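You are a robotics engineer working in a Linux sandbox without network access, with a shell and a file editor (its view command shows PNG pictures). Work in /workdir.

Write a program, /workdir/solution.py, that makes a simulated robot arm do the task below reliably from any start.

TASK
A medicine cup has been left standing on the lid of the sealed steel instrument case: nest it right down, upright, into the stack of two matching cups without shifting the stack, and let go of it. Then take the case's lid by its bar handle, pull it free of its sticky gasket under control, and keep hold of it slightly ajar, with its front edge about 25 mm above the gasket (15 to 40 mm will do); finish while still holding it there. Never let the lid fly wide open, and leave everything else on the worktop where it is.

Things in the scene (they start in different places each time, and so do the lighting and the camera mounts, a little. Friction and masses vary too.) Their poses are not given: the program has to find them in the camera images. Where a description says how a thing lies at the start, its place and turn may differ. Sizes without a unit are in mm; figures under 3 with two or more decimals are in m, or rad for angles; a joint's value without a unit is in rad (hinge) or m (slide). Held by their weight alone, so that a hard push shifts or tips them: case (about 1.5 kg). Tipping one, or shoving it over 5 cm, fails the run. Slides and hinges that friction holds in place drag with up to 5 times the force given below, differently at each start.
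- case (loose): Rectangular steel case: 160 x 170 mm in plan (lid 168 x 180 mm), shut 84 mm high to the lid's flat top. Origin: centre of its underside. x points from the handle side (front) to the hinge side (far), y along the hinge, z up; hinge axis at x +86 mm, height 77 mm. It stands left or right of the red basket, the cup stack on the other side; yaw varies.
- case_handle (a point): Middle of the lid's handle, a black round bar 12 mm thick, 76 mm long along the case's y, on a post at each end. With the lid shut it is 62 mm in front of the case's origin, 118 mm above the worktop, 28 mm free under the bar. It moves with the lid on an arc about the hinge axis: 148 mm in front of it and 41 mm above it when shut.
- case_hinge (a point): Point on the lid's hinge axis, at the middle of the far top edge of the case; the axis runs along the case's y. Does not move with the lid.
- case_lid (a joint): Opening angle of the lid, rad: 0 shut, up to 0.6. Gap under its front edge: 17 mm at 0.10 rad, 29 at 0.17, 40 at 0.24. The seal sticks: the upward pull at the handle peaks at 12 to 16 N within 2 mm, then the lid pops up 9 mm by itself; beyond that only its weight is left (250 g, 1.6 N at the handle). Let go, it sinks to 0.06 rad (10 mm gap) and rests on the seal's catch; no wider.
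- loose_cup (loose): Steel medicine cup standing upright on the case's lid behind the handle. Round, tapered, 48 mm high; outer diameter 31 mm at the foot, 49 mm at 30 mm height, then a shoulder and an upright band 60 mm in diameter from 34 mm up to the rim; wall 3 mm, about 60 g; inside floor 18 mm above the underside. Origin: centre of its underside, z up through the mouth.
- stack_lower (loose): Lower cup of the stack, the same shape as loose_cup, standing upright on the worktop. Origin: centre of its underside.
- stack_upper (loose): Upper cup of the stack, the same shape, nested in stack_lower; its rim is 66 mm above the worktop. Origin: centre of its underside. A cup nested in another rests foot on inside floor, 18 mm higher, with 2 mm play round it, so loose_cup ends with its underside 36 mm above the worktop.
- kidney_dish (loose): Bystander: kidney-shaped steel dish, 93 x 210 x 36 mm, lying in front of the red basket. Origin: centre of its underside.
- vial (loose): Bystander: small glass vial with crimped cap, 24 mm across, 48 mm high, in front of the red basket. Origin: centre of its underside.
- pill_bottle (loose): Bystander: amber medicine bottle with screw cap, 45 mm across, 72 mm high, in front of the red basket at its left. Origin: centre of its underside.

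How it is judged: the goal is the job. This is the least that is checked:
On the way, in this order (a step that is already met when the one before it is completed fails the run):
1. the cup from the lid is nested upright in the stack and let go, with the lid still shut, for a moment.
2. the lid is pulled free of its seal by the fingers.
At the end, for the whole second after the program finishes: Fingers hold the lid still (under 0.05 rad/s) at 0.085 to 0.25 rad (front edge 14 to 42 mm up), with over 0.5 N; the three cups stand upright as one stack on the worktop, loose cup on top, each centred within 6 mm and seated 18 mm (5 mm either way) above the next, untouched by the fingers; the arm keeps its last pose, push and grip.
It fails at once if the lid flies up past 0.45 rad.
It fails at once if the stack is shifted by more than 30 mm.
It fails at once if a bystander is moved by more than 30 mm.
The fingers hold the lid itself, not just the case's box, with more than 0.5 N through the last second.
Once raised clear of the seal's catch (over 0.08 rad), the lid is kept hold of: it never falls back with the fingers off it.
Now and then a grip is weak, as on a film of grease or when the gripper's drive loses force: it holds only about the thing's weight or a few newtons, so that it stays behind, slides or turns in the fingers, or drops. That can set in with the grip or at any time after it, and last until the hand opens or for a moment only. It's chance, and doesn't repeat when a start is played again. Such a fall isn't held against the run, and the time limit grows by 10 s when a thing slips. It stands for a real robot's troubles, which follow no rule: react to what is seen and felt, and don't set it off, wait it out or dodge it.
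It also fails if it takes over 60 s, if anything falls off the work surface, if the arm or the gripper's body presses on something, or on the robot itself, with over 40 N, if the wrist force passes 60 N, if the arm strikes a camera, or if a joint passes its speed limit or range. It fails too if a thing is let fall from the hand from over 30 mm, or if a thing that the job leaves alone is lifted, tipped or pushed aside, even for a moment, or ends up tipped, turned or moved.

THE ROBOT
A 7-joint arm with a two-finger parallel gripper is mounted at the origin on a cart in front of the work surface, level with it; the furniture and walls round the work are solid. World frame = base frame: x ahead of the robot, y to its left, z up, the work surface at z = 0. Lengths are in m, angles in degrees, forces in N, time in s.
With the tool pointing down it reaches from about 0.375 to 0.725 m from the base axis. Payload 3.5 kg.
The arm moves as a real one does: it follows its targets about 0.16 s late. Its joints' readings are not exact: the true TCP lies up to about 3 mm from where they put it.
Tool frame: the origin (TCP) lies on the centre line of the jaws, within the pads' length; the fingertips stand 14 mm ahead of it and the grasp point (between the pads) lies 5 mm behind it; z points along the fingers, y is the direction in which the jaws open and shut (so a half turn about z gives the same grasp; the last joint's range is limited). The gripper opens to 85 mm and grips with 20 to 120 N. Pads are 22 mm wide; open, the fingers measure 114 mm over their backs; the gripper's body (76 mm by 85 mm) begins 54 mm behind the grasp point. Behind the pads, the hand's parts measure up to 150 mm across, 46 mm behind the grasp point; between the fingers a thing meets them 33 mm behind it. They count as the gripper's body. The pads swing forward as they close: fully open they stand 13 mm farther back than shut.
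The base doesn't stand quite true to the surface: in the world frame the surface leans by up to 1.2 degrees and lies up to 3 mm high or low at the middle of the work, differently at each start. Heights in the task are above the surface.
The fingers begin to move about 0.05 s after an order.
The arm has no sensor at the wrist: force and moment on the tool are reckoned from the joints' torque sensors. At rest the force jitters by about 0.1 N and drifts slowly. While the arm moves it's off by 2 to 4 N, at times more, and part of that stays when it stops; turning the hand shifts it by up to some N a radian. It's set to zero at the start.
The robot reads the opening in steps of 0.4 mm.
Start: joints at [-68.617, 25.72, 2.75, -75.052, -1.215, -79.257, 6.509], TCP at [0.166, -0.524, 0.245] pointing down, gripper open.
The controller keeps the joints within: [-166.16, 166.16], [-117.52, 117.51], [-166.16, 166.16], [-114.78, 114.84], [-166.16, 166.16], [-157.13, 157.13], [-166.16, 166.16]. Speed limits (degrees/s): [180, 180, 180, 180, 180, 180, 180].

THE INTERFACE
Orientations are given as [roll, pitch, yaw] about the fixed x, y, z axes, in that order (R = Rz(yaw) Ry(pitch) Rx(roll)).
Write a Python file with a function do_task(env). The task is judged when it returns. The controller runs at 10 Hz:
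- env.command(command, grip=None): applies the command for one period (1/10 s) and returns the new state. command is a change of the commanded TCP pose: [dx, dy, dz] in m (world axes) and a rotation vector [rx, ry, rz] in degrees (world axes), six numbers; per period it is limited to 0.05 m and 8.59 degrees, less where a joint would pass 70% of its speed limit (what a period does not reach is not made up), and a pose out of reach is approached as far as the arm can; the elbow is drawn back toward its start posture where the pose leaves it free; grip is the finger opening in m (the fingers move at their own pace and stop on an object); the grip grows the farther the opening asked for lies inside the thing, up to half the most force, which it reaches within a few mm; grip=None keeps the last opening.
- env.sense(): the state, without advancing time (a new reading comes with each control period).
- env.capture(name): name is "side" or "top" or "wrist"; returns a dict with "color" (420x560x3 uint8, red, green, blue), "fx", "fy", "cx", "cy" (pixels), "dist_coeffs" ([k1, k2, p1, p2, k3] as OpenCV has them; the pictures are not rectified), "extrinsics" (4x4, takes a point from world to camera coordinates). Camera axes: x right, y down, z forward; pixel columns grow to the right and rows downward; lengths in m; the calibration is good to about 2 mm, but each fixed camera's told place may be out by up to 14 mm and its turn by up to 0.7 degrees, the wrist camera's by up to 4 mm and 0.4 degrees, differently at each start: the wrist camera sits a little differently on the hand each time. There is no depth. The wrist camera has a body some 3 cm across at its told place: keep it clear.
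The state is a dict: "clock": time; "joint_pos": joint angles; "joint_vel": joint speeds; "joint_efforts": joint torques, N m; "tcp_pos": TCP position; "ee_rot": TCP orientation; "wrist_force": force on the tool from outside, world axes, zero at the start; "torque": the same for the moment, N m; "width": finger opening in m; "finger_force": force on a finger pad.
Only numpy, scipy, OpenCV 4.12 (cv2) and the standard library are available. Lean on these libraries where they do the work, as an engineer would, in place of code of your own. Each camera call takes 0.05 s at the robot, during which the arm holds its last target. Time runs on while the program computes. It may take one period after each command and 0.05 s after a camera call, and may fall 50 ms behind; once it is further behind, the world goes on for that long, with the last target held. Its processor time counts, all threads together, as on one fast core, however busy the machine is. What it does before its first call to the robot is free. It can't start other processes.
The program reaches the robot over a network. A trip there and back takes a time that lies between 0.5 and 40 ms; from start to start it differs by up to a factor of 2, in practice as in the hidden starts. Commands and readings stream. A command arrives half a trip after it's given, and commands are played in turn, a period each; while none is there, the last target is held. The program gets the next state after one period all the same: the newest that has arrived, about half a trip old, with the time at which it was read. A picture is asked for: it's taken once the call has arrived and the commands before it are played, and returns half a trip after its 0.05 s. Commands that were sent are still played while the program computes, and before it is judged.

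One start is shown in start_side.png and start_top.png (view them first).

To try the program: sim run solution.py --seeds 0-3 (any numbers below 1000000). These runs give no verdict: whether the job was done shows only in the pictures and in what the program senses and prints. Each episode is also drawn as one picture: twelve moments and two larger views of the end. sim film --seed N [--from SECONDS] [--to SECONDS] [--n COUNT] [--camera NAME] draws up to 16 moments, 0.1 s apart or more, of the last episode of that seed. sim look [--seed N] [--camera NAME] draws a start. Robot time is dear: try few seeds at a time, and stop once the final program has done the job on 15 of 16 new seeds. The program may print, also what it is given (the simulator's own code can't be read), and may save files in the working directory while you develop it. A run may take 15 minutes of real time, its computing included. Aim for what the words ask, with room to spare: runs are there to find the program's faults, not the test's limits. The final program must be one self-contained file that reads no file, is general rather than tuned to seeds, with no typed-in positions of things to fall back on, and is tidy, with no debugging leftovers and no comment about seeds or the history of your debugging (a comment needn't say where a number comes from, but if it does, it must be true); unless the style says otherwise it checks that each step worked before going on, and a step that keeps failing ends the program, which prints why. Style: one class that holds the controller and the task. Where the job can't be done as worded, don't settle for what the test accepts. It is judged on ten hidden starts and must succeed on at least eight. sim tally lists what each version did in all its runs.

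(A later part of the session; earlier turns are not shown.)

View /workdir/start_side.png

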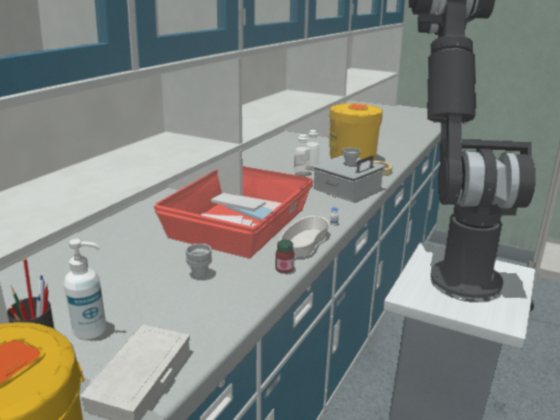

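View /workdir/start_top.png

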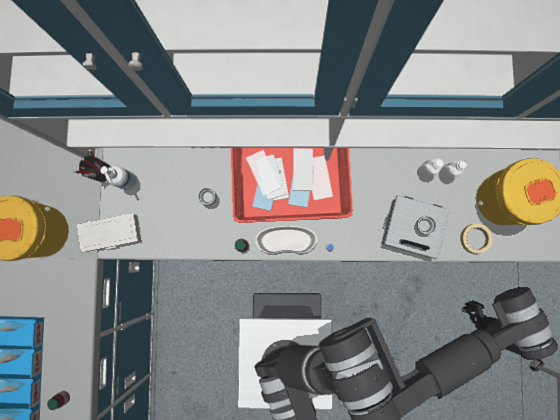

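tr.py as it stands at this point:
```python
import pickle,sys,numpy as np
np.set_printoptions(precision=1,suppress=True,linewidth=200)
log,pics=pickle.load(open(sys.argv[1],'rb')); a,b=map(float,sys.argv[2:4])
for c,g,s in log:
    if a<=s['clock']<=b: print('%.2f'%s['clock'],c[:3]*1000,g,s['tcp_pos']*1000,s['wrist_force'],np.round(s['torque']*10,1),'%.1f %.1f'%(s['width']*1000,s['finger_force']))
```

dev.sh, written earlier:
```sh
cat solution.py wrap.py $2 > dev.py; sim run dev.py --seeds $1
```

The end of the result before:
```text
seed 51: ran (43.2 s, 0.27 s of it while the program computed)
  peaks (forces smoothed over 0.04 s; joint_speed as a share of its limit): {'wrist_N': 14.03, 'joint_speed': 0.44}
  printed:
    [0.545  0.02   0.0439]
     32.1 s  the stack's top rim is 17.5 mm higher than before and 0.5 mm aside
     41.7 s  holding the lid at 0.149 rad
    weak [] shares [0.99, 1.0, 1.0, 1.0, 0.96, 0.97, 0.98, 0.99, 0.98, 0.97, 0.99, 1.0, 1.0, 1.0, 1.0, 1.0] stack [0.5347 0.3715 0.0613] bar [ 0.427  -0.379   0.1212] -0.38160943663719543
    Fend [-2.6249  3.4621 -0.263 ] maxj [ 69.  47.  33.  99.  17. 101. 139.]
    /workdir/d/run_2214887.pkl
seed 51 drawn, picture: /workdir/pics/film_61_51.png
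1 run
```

```bash
cd /workdir; sim run solution.py --seeds 2000-2007 | grep -v drawn
```

```text
seed 2000: ran (30.4 s, 0.28 s of it while the program computed)
  peaks (forces smoothed over 0.04 s; joint_speed as a share of its limit): {'wrist_N': 9.34, 'joint_speed': 0.44}
  printed:
     20.1 s  the stack's top rim is 18.0 mm higher than before and 0.6 mm aside
     29.1 s  holding the lid at 0.150 rad
seed 2001: ran (30.86 s, 0.14 s of it while the program computed)
  peaks (forces smoothed over 0.04 s; joint_speed as a share of its limit): {'wrist_N': 11.64, 'joint_speed': 0.45}
  printed:
     20.1 s  the stack's top rim is 18.3 mm higher than before and 0.5 mm aside
     29.5 s  holding the lid at 0.150 rad
seed 2002: ran (31.07 s, 0.26 s of it while the program computed)
  peaks (forces smoothed over 0.04 s; joint_speed as a share of its limit): {'wrist_N': 11.71, 'joint_speed': 0.44}
  printed:
     20.5 s  the stack's top rim is 18.4 mm higher than before and 0.4 mm aside
     29.7 s  holding the lid at 0.146 rad
seed 2003: ran (30.78 s, 0.27 s of it while the program computed)
  peaks (forces smoothed over 0.04 s; joint_speed as a share of its limit): {'wrist_N': 9.12, 'joint_speed': 0.49}
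  printed:
     20.1 s  the stack's top rim is 18.0 mm higher than before and 1.9 mm aside
     29.4 s  holding the lid at 0.158 rad
seed 2004: ran (30.42 s, 0.21 s of it while the program computed)
  peaks (forces smoothed over 0.04 s; joint_speed as a share of its limit): {'wrist_N': 10.77, 'joint_speed': 0.51}
  printed:
     19.8 s  the stack's top rim is 18.4 mm higher than before and 0.4 mm aside
     29.1 s  holding the lid at 0.155 rad
seed 2005: ran (30.92 s, 0.3 s of it while the program computed)
  peaks (forces smoothed over 0.04 s; joint_speed as a share of its limit): {'wrist_N': 7.2, 'joint_speed': 0.37}
  printed:
     20.1 s  the stack's top rim is 18.2 mm higher than before and 0.9 mm aside
     29.6 s  holding the lid at 0.152 rad
seed 2006: ran (43.85 s, 0.22 s of it while the program computed)
  peaks (forces smoothed over 0.04 s; joint_speed as a share of its limit): {'wrist_N': 13.15, 'joint_speed': 0.41}
  printed:
     13.1 s  the cup did not come up firmly
     19.8 s  the cup did not come up firmly
     33.2 s  the stack's top rim is 18.1 mm higher than before and 0.5 mm aside
     42.5 s  holding the lid at 0.149 rad
seed 2007: ran (31.52 s, 0.2 s of it while the program computed)
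  peaks (forces smoothed over 0.04 s; joint_speed as a share of its limit): {'wrist_N': 8.25, 'joint_speed': 0.44}
  printed:
     20.7 s  the stack's top rim is 18.1 mm higher than before and 0.5 mm aside
     30.2 s  holding the lid at 0.158 rad
8 run
```

```bash
cd /workdir; for r in "12.3 13.2" "19.0 19.9" "25.7 26.6"; do set -- $r; sim film --seed 2006 --from $1 --to $2 --n 4 --camera wrist; done > o.txt; cat o.txt; python3 - <<'E'
import cv2,numpy as np
rows=[]
for l in open('/workdir/o.txt'):
    im=cv2.imread(l.split()[-1]); h,w=im.shape[0]//2,im.shape[1]//2
    rows.append(np.hstack([cv2.resize(im[a*h:(a+1)*h,b*w:(b+1)*w][190:410,170:400],None,fx=2,fy=2,interpolation=cv2.INTER_CUBIC) for a in (0,1) for b in (0,1)]))
cv2.imwrite('/workdir/m.png',np.vstack(rows))
E
```

View /workdir/m.png

```text
picture: /workdir/pics/part_4_2006.png
picture: /workdir/pics/part_5_2006.png
picture: /workdir/pics/part_6_2006.png
```

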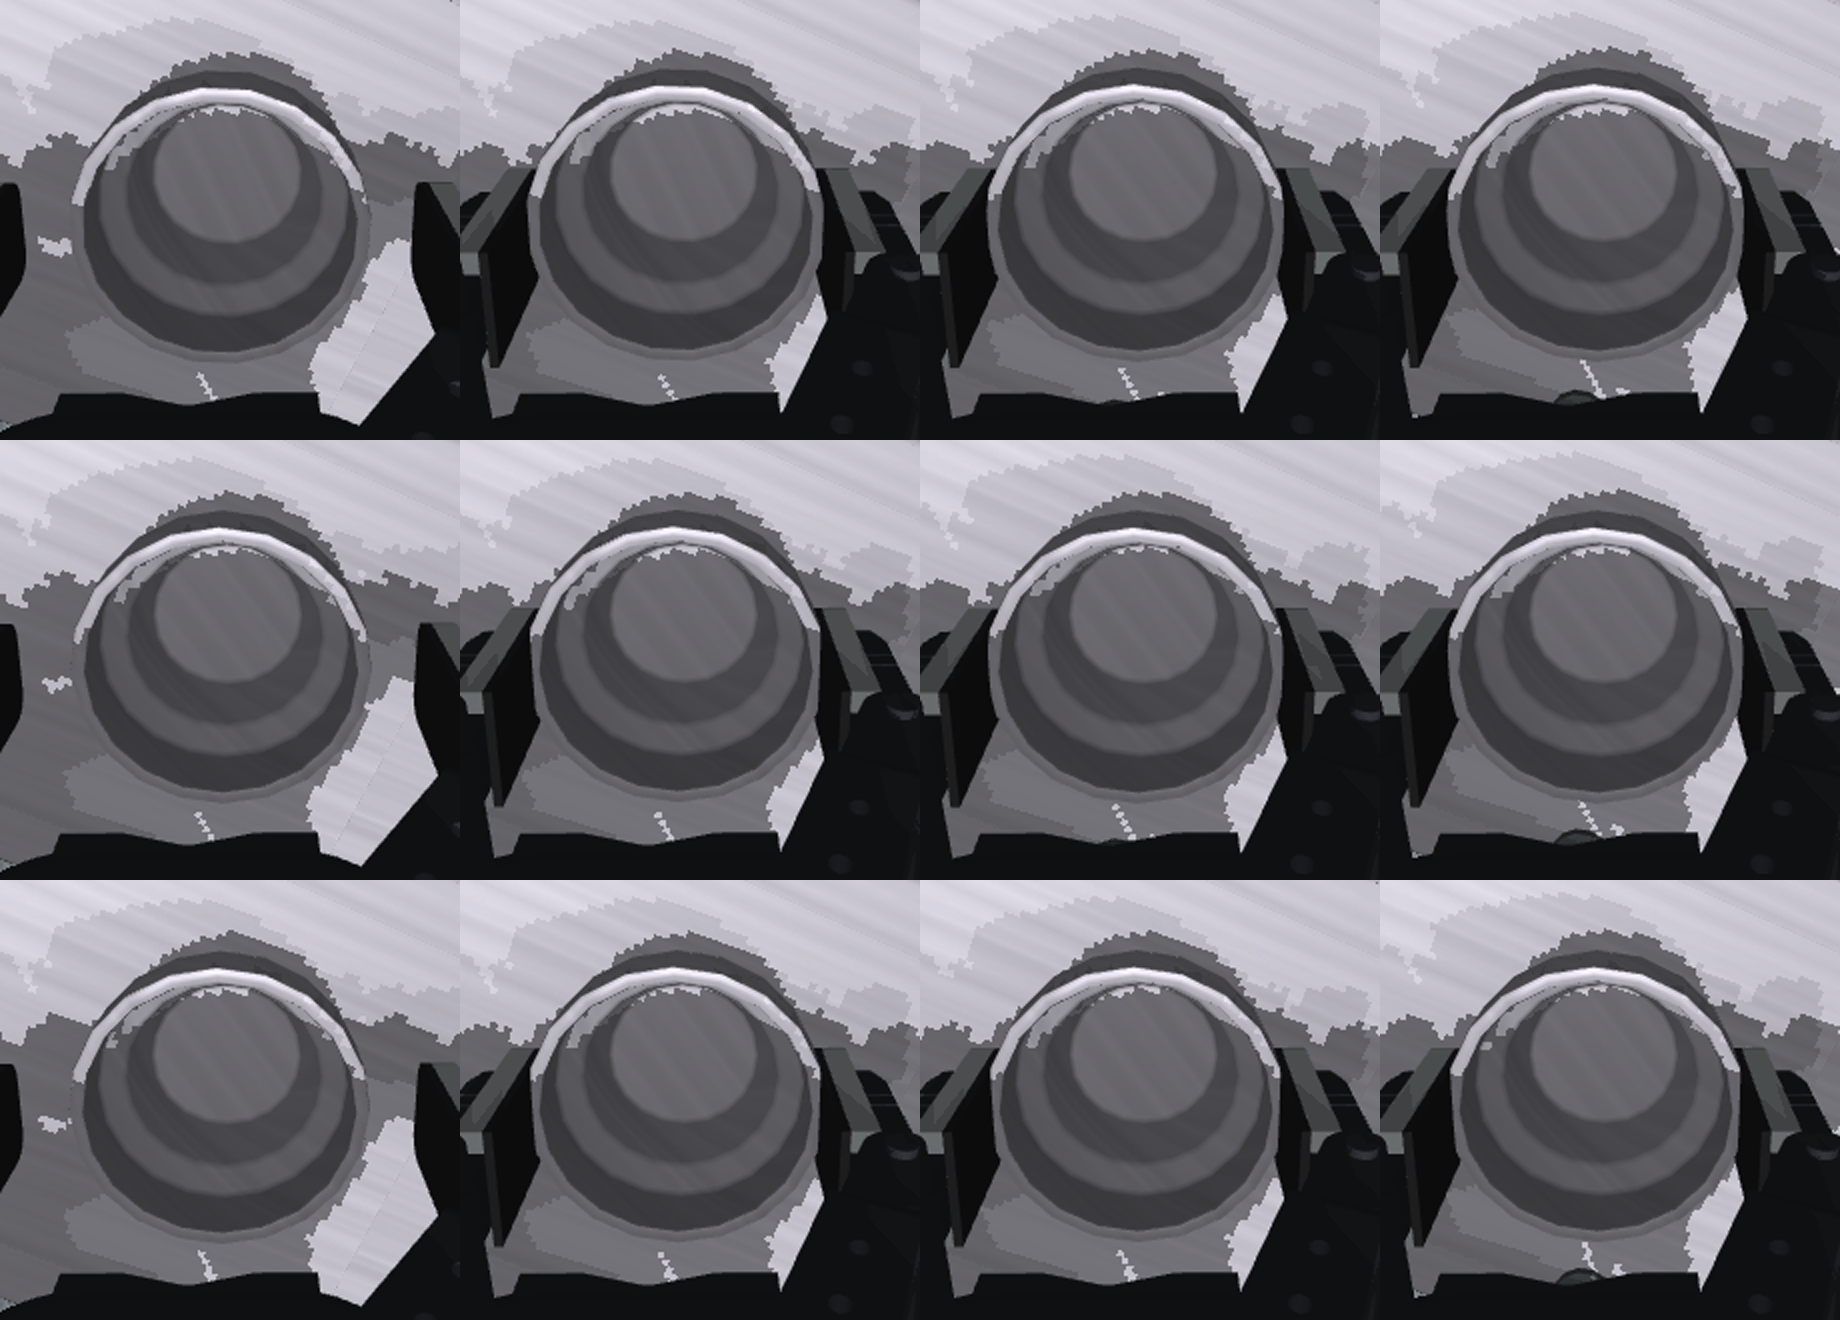

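```bash
cd /workdir; bash dev.sh 2006 pk.py | tee o.txt; python3 tr.py $(grep -o '/workdir/d/run.*pkl' o.txt) 12.2 13.3
```

```text
seed 2006: ran (14.52 s, 0.11 s of it while the program computed)
  peaks (forces smoothed over 0.04 s; joint_speed as a share of its limit): {'wrist_N': 9.06, 'joint_speed': 0.4}
  printed:
    expected [ 0.0004  0.0007 -0.0063] held (array([ 0.0009,  0.0001, -0.0061]), array([ 0.0318, -0.0022, -0.9995]))
     13.0 s  stopped: end
    weak [] shares [1.0, 0.99, 1.0, 0.99, 1.0, 0.98] stack [ 0.5689 -0.3142  0.0646] bar [0.439  0.365  0.1136] -0.12217304763960307
    Fend [-1.1749 -1.1281 -1.7001] maxj [ 69.  42.  30.  87.  15. 101. 113.]
    /workdir/d/run_2218046.pkl
seed 2006 drawn, picture: /workdir/pics/film_70_2006.png
1 run
12.22 [0. 0. 0.] 0.05 [518.4 346.7 121.6] [-0.4 -1.2  0.6] [-0.   0.5  0.6] 79.3 0.0
12.32 [0. 0. 0.] 0.05 [518.2 346.5 121.4] [-0.7 -0.8  0. ] [-0.   0.2  0.3] 65.7 0.0
12.42 [0. 0. 0.] 0.05 [519. 347. 122.] [-0.7 -0.7  9.4] [0.3 0.1 0.3] 58.0 64.7
12.52 [0. 0. 0.] 0.05 [519.  347.  122.1] [-0.1  0.1  6.3] [0.3 0.6 0.2] 58.0 64.5
12.62 [0.  0.  2.3] None [519.  347.  122.2] [ 0.1 -0.4  3.3] [-0.4  0.2  0.1] 58.0 64.3
12.72 [0.  0.  4.1] None [518.3 346.7 122.6] [-0.  -0.5 -0.9] [-0.2  0.4  0.1] 58.0 64.1
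12.82 [0.  0.  1.6] None [518.2 346.6 124.1] [ 0.4 -1.5 -2.1] [ 0.4 -0.7  1.1] 58.0 64.1
12.92 [0. 0. 0.] None [518.3 346.7 126.2] [-1.3 -0.6 -1.6] [ 0.  -0.6  0.1] 58.0 64.1
13.02 [0. 0. 0.] None [518.5 346.8 127.9] [-1.2 -1.1 -1.7] [ 0.2 -0.6  0.5] 58.0 64.1
```

```bash
cd /workdir; sim run solution.py --seeds 2008-2015 | grep -v drawn; sim tally | tail -12; ls pics/film_*_20[01]?.png
```

```text
seed 2008: ran (32.57 s, 0.36 s of it while the program computed)
  peaks (forces smoothed over 0.04 s; joint_speed as a share of its limit): {'wrist_N': 9.68, 'joint_speed': 0.44}
  printed:
     21.4 s  the stack's top rim is 17.9 mm higher than before and 1.0 mm aside
     31.2 s  holding the lid at 0.154 rad
seed 2009: ran (31.48 s, 0.26 s of it while the program computed)
  peaks (forces smoothed over 0.04 s; joint_speed as a share of its limit): {'wrist_N': 9.64, 'joint_speed': 0.44}
  printed:
     20.7 s  the stack's top rim is 18.0 mm higher than before and 0.5 mm aside
     30.1 s  holding the lid at 0.156 rad
seed 2010: ran (30.51 s, 0.28 s of it while the program computed)
  peaks (forces smoothed over 0.04 s; joint_speed as a share of its limit): {'wrist_N': 9.13, 'joint_speed': 0.44}
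  printed:
     19.9 s  the stack's top rim is 18.0 mm higher than before and 0.3 mm aside
     29.1 s  holding the lid at 0.150 rad
seed 2011: ran (30.33 s, 0.31 s of it while the program computed)
  peaks (forces smoothed over 0.04 s; joint_speed as a share of its limit): {'wrist_N': 7.86, 'joint_speed': 0.44}
  printed:
     19.9 s  the stack's top rim is 18.0 mm higher than before and 0.4 mm aside
     29.0 s  holding the lid at 0.152 rad
seed 2012: ran (8.64 s, 0.28 s of it while the program computed)
  peaks (forces smoothed over 0.04 s; joint_speed as a share of its limit): {'wrist_N': 0.51, 'joint_speed': 0.39}
  printed:
      7.2 s  stopped: the stack is not to be found
seed 2013: ran (30.33 s, 0.22 s of it while the program computed)
  peaks (forces smoothed over 0.04 s; joint_speed as a share of its limit): {'wrist_N': 13.92, 'joint_speed': 0.45}
  printed:
     19.7 s  the stack's top rim is 18.6 mm higher than before and 0.5 mm aside
     29.0 s  holding the lid at 0.147 rad
seed 2014: ran (29.95 s, 0.13 s of it while the program computed)
  peaks (forces smoothed over 0.04 s; joint_speed as a share of its limit): {'wrist_N': 6.66, 'joint_speed': 0.42}
  printed:
     19.3 s  the stack's top rim is 18.1 mm higher than before and 0.8 mm aside
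     28.6 s  holding the lid at 0.151 rad
seed 2015: ran (36.93 s, 0.31 s of it while the program computed)
  peaks (forces smoothed over 0.04 s; joint_speed as a share of its limit): {'wrist_N': 13.66, 'joint_speed': 0.45}
  printed:
     13.0 s  the cup did not come up firmly
     26.4 s  the stack's top rim is 18.5 mm higher than before and 0.3 mm aside
     35.6 s  holding the lid at 0.165 rad
8 run
version 3, probe3.py: 1 runs, on seeds 1; peak wrist force 12 N, highest fall 0 mm, largest shift of a thing to be left alone 0 mm
version 4, probe4.py: 20 runs, on seeds 11-30; peak wrist force 0 N, highest fall 0 mm, largest shift of a thing to be left alone 0 mm
version 5, dev.py: 3 runs, on seeds 2,20,23; peak wrist force 17 N, highest fall 0 mm, largest shift of a thing to be left alone 0 mm
version 6, dev.py: 8 runs, on seeds 31-38; peak wrist force 17 N, highest fall 98 mm, largest shift of a thing to be left alone 4 mm
version 7, dev.py: 3 runs, on seeds 31-32,38; peak wrist force 16 N, highest fall 0 mm, largest shift of a thing to be left alone 0 mm
version 8, dev.py: 8 runs, on seeds 38-45; peak wrist force 15 N, highest fall 0 mm, largest shift of a thing to be left alone 0 mm
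version 9, dev.py: 5 runs, on seeds 46-50; peak wrist force 14 N, highest fall 18 mm, largest shift of a thing to be left alone 0 mm
version 10, solution.py: 8 runs, on seeds 1000-1007; peak wrist force 14 N, highest fall 0 mm, largest shift of a thing to be left alone 0 mm
version 11, dev.py: 2 runs, on seeds 1001,1003; peak wrist force 8 N, highest fall 0 mm, largest shift of a thing to be left alone 0 mm
version 12, dev.py: 1 runs, on seeds 51; peak wrist force 14 N, highest fall 0 mm, largest shift of a thing to be left alone 0 mm
version 13, solution.py as it stands: 16 runs, on seeds 2000-2015; peak wrist force 14 N, highest fall 0 mm, largest shift of a thing to be left alone 0 mm
version 14, dev.py: 1 runs, on seeds 2006; peak wrist force 9 N, highest fall 0 mm, largest shift of a thing to be left alone 0 mm
pics/film_69_2000.png
pics/film_69_2001.png
pics/film_69_2002.png
pics/film_69_2003.png
pics/film_69_2004.png
pics/film_69_2005.png
pics/film_69_2006.png
pics/film_69_2007.png
pics/film_70_2006.png
pics/film_78_2008.png
pics/film_78_2009.png
pics/film_78_2010.png
pics/film_78_2011.png
pics/film_78_2012.png
pics/film_78_2013.png
pics/film_78_2014.png
pics/film_78_2015.png
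```

View /workdir/pics/film_78_2012.png

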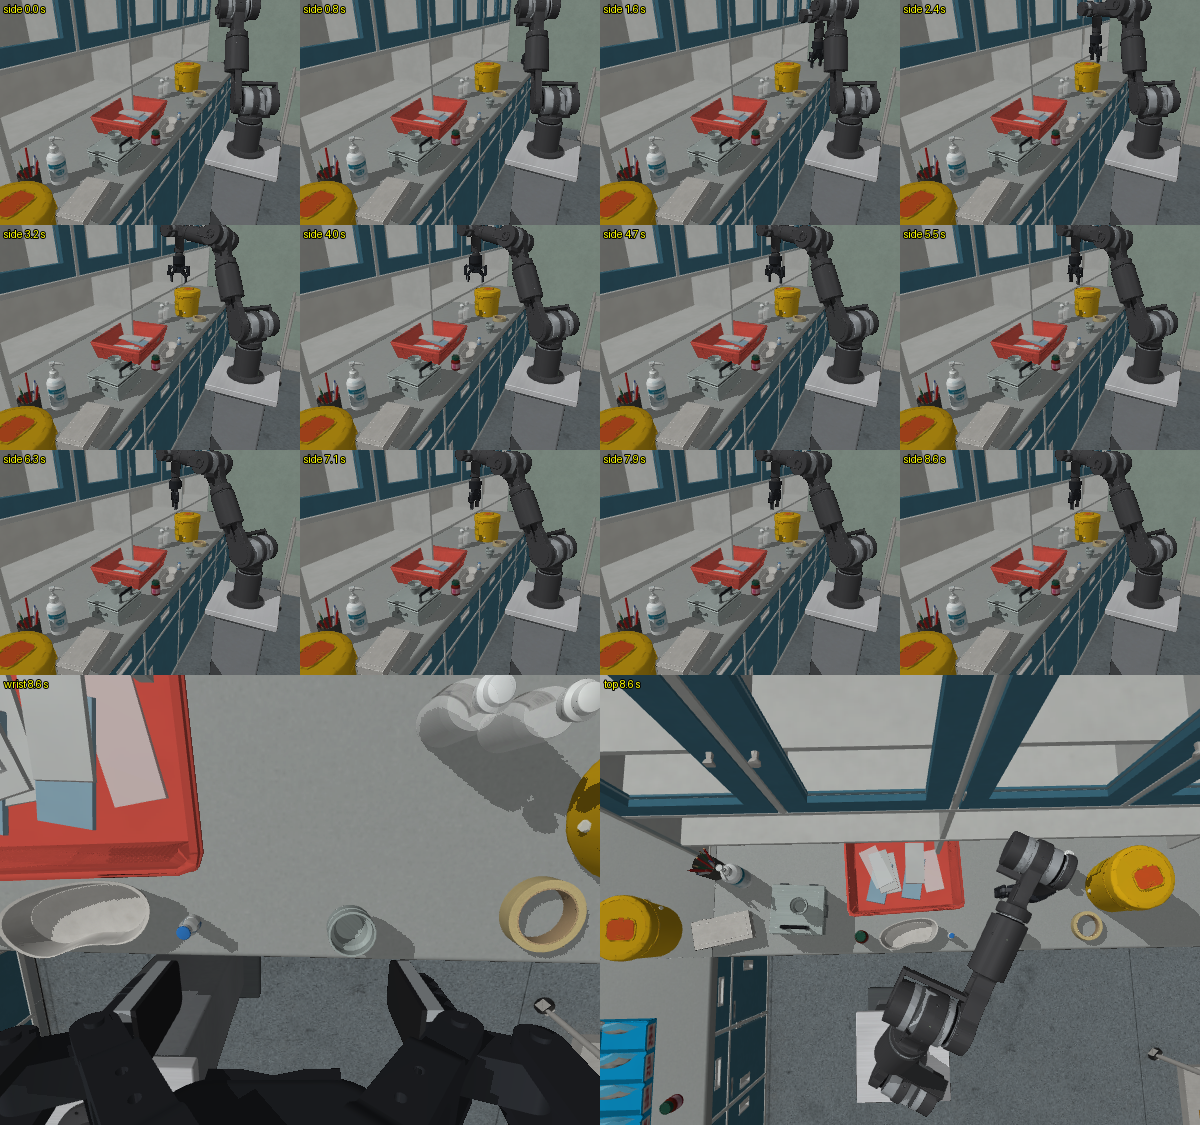

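```bash
cd /workdir; python3 - <<'E'
import cv2,numpy as np
T=[]
for s in range(2000,2016):
    im=cv2.imread(f'pics/film_{69 if s<2008 else 78}_{s}.png')
    a=cv2.resize(im[450+65:450+185,900+75:900+205],(240,222),interpolation=cv2.INTER_CUBIC)
    b=cv2.resize(im[675+150:675+300,600+130:600+480],(380,222),interpolation=cv2.INTER_CUBIC)
    t=np.hstack([a,b]); cv2.putText(t,str(s),(4,18),0,.6,(0,255,255),2); T.append(t)
T+= [T[0]*0]*2
cv2.imwrite('m.png',np.vstack([np.hstack(T[i:i+3]) for i in range(0,18,3)]))
E
mkdir -p dev_files; mv probe*.py base.py t*.py v?.py wrap.py dev.py dev.sh drop?.py pk.py pl.py rp.py ed.py o.txt m2.png old d dev_files/ 2>/dev/null; grep -n -i "seed\|debug\|open(" solution.py; wc -l solution.py; sim tally | grep "as it stands"
```

View /workdir/m.png

```text
641 solution.py
version 13, solution.py as it stands: 16 runs, on seeds 2000-2015; peak wrist force 14 N, highest fall 0 mm, largest shift of a thing to be left alone 0 mm
```

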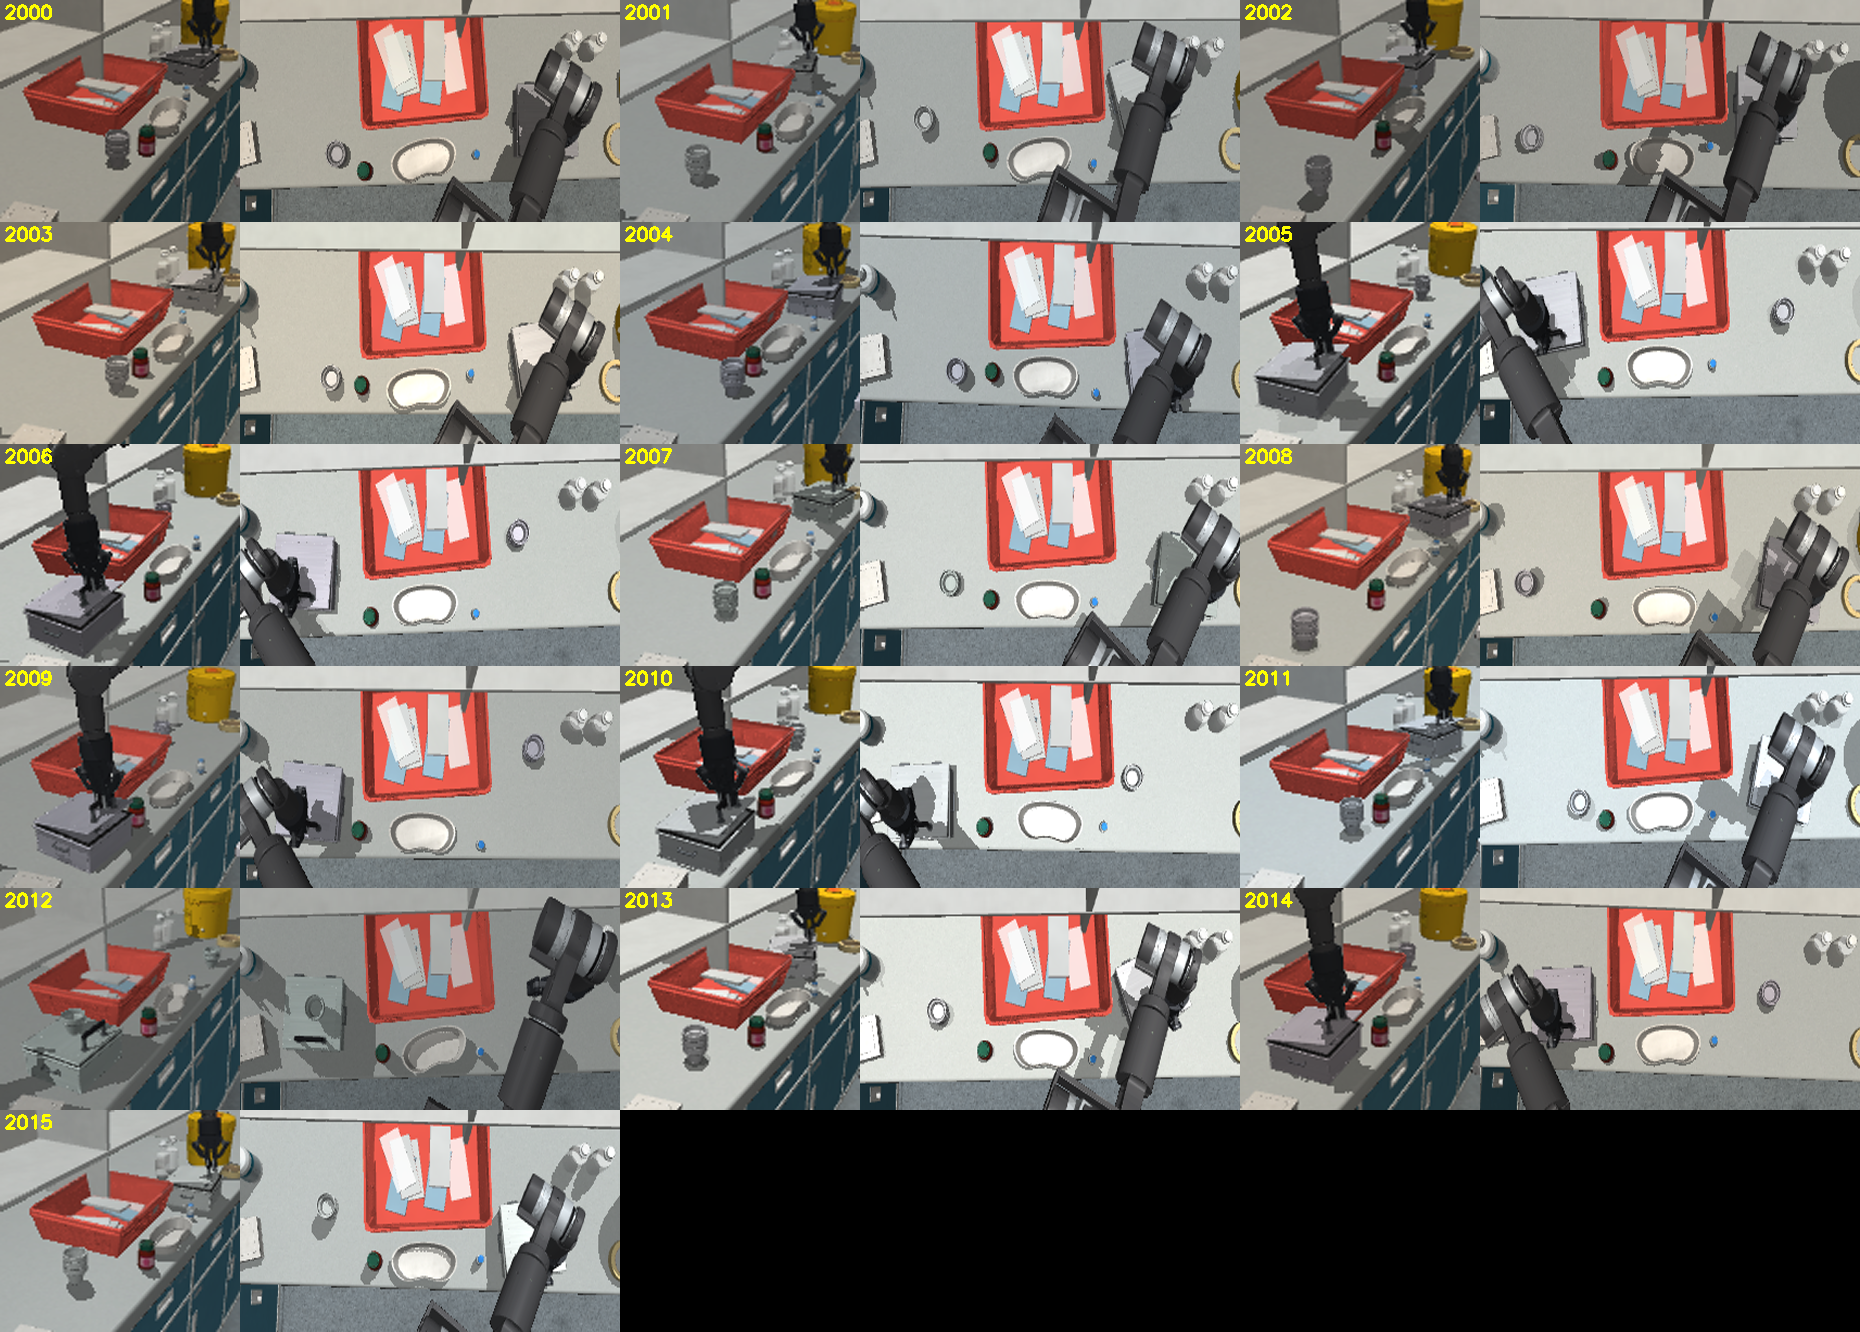

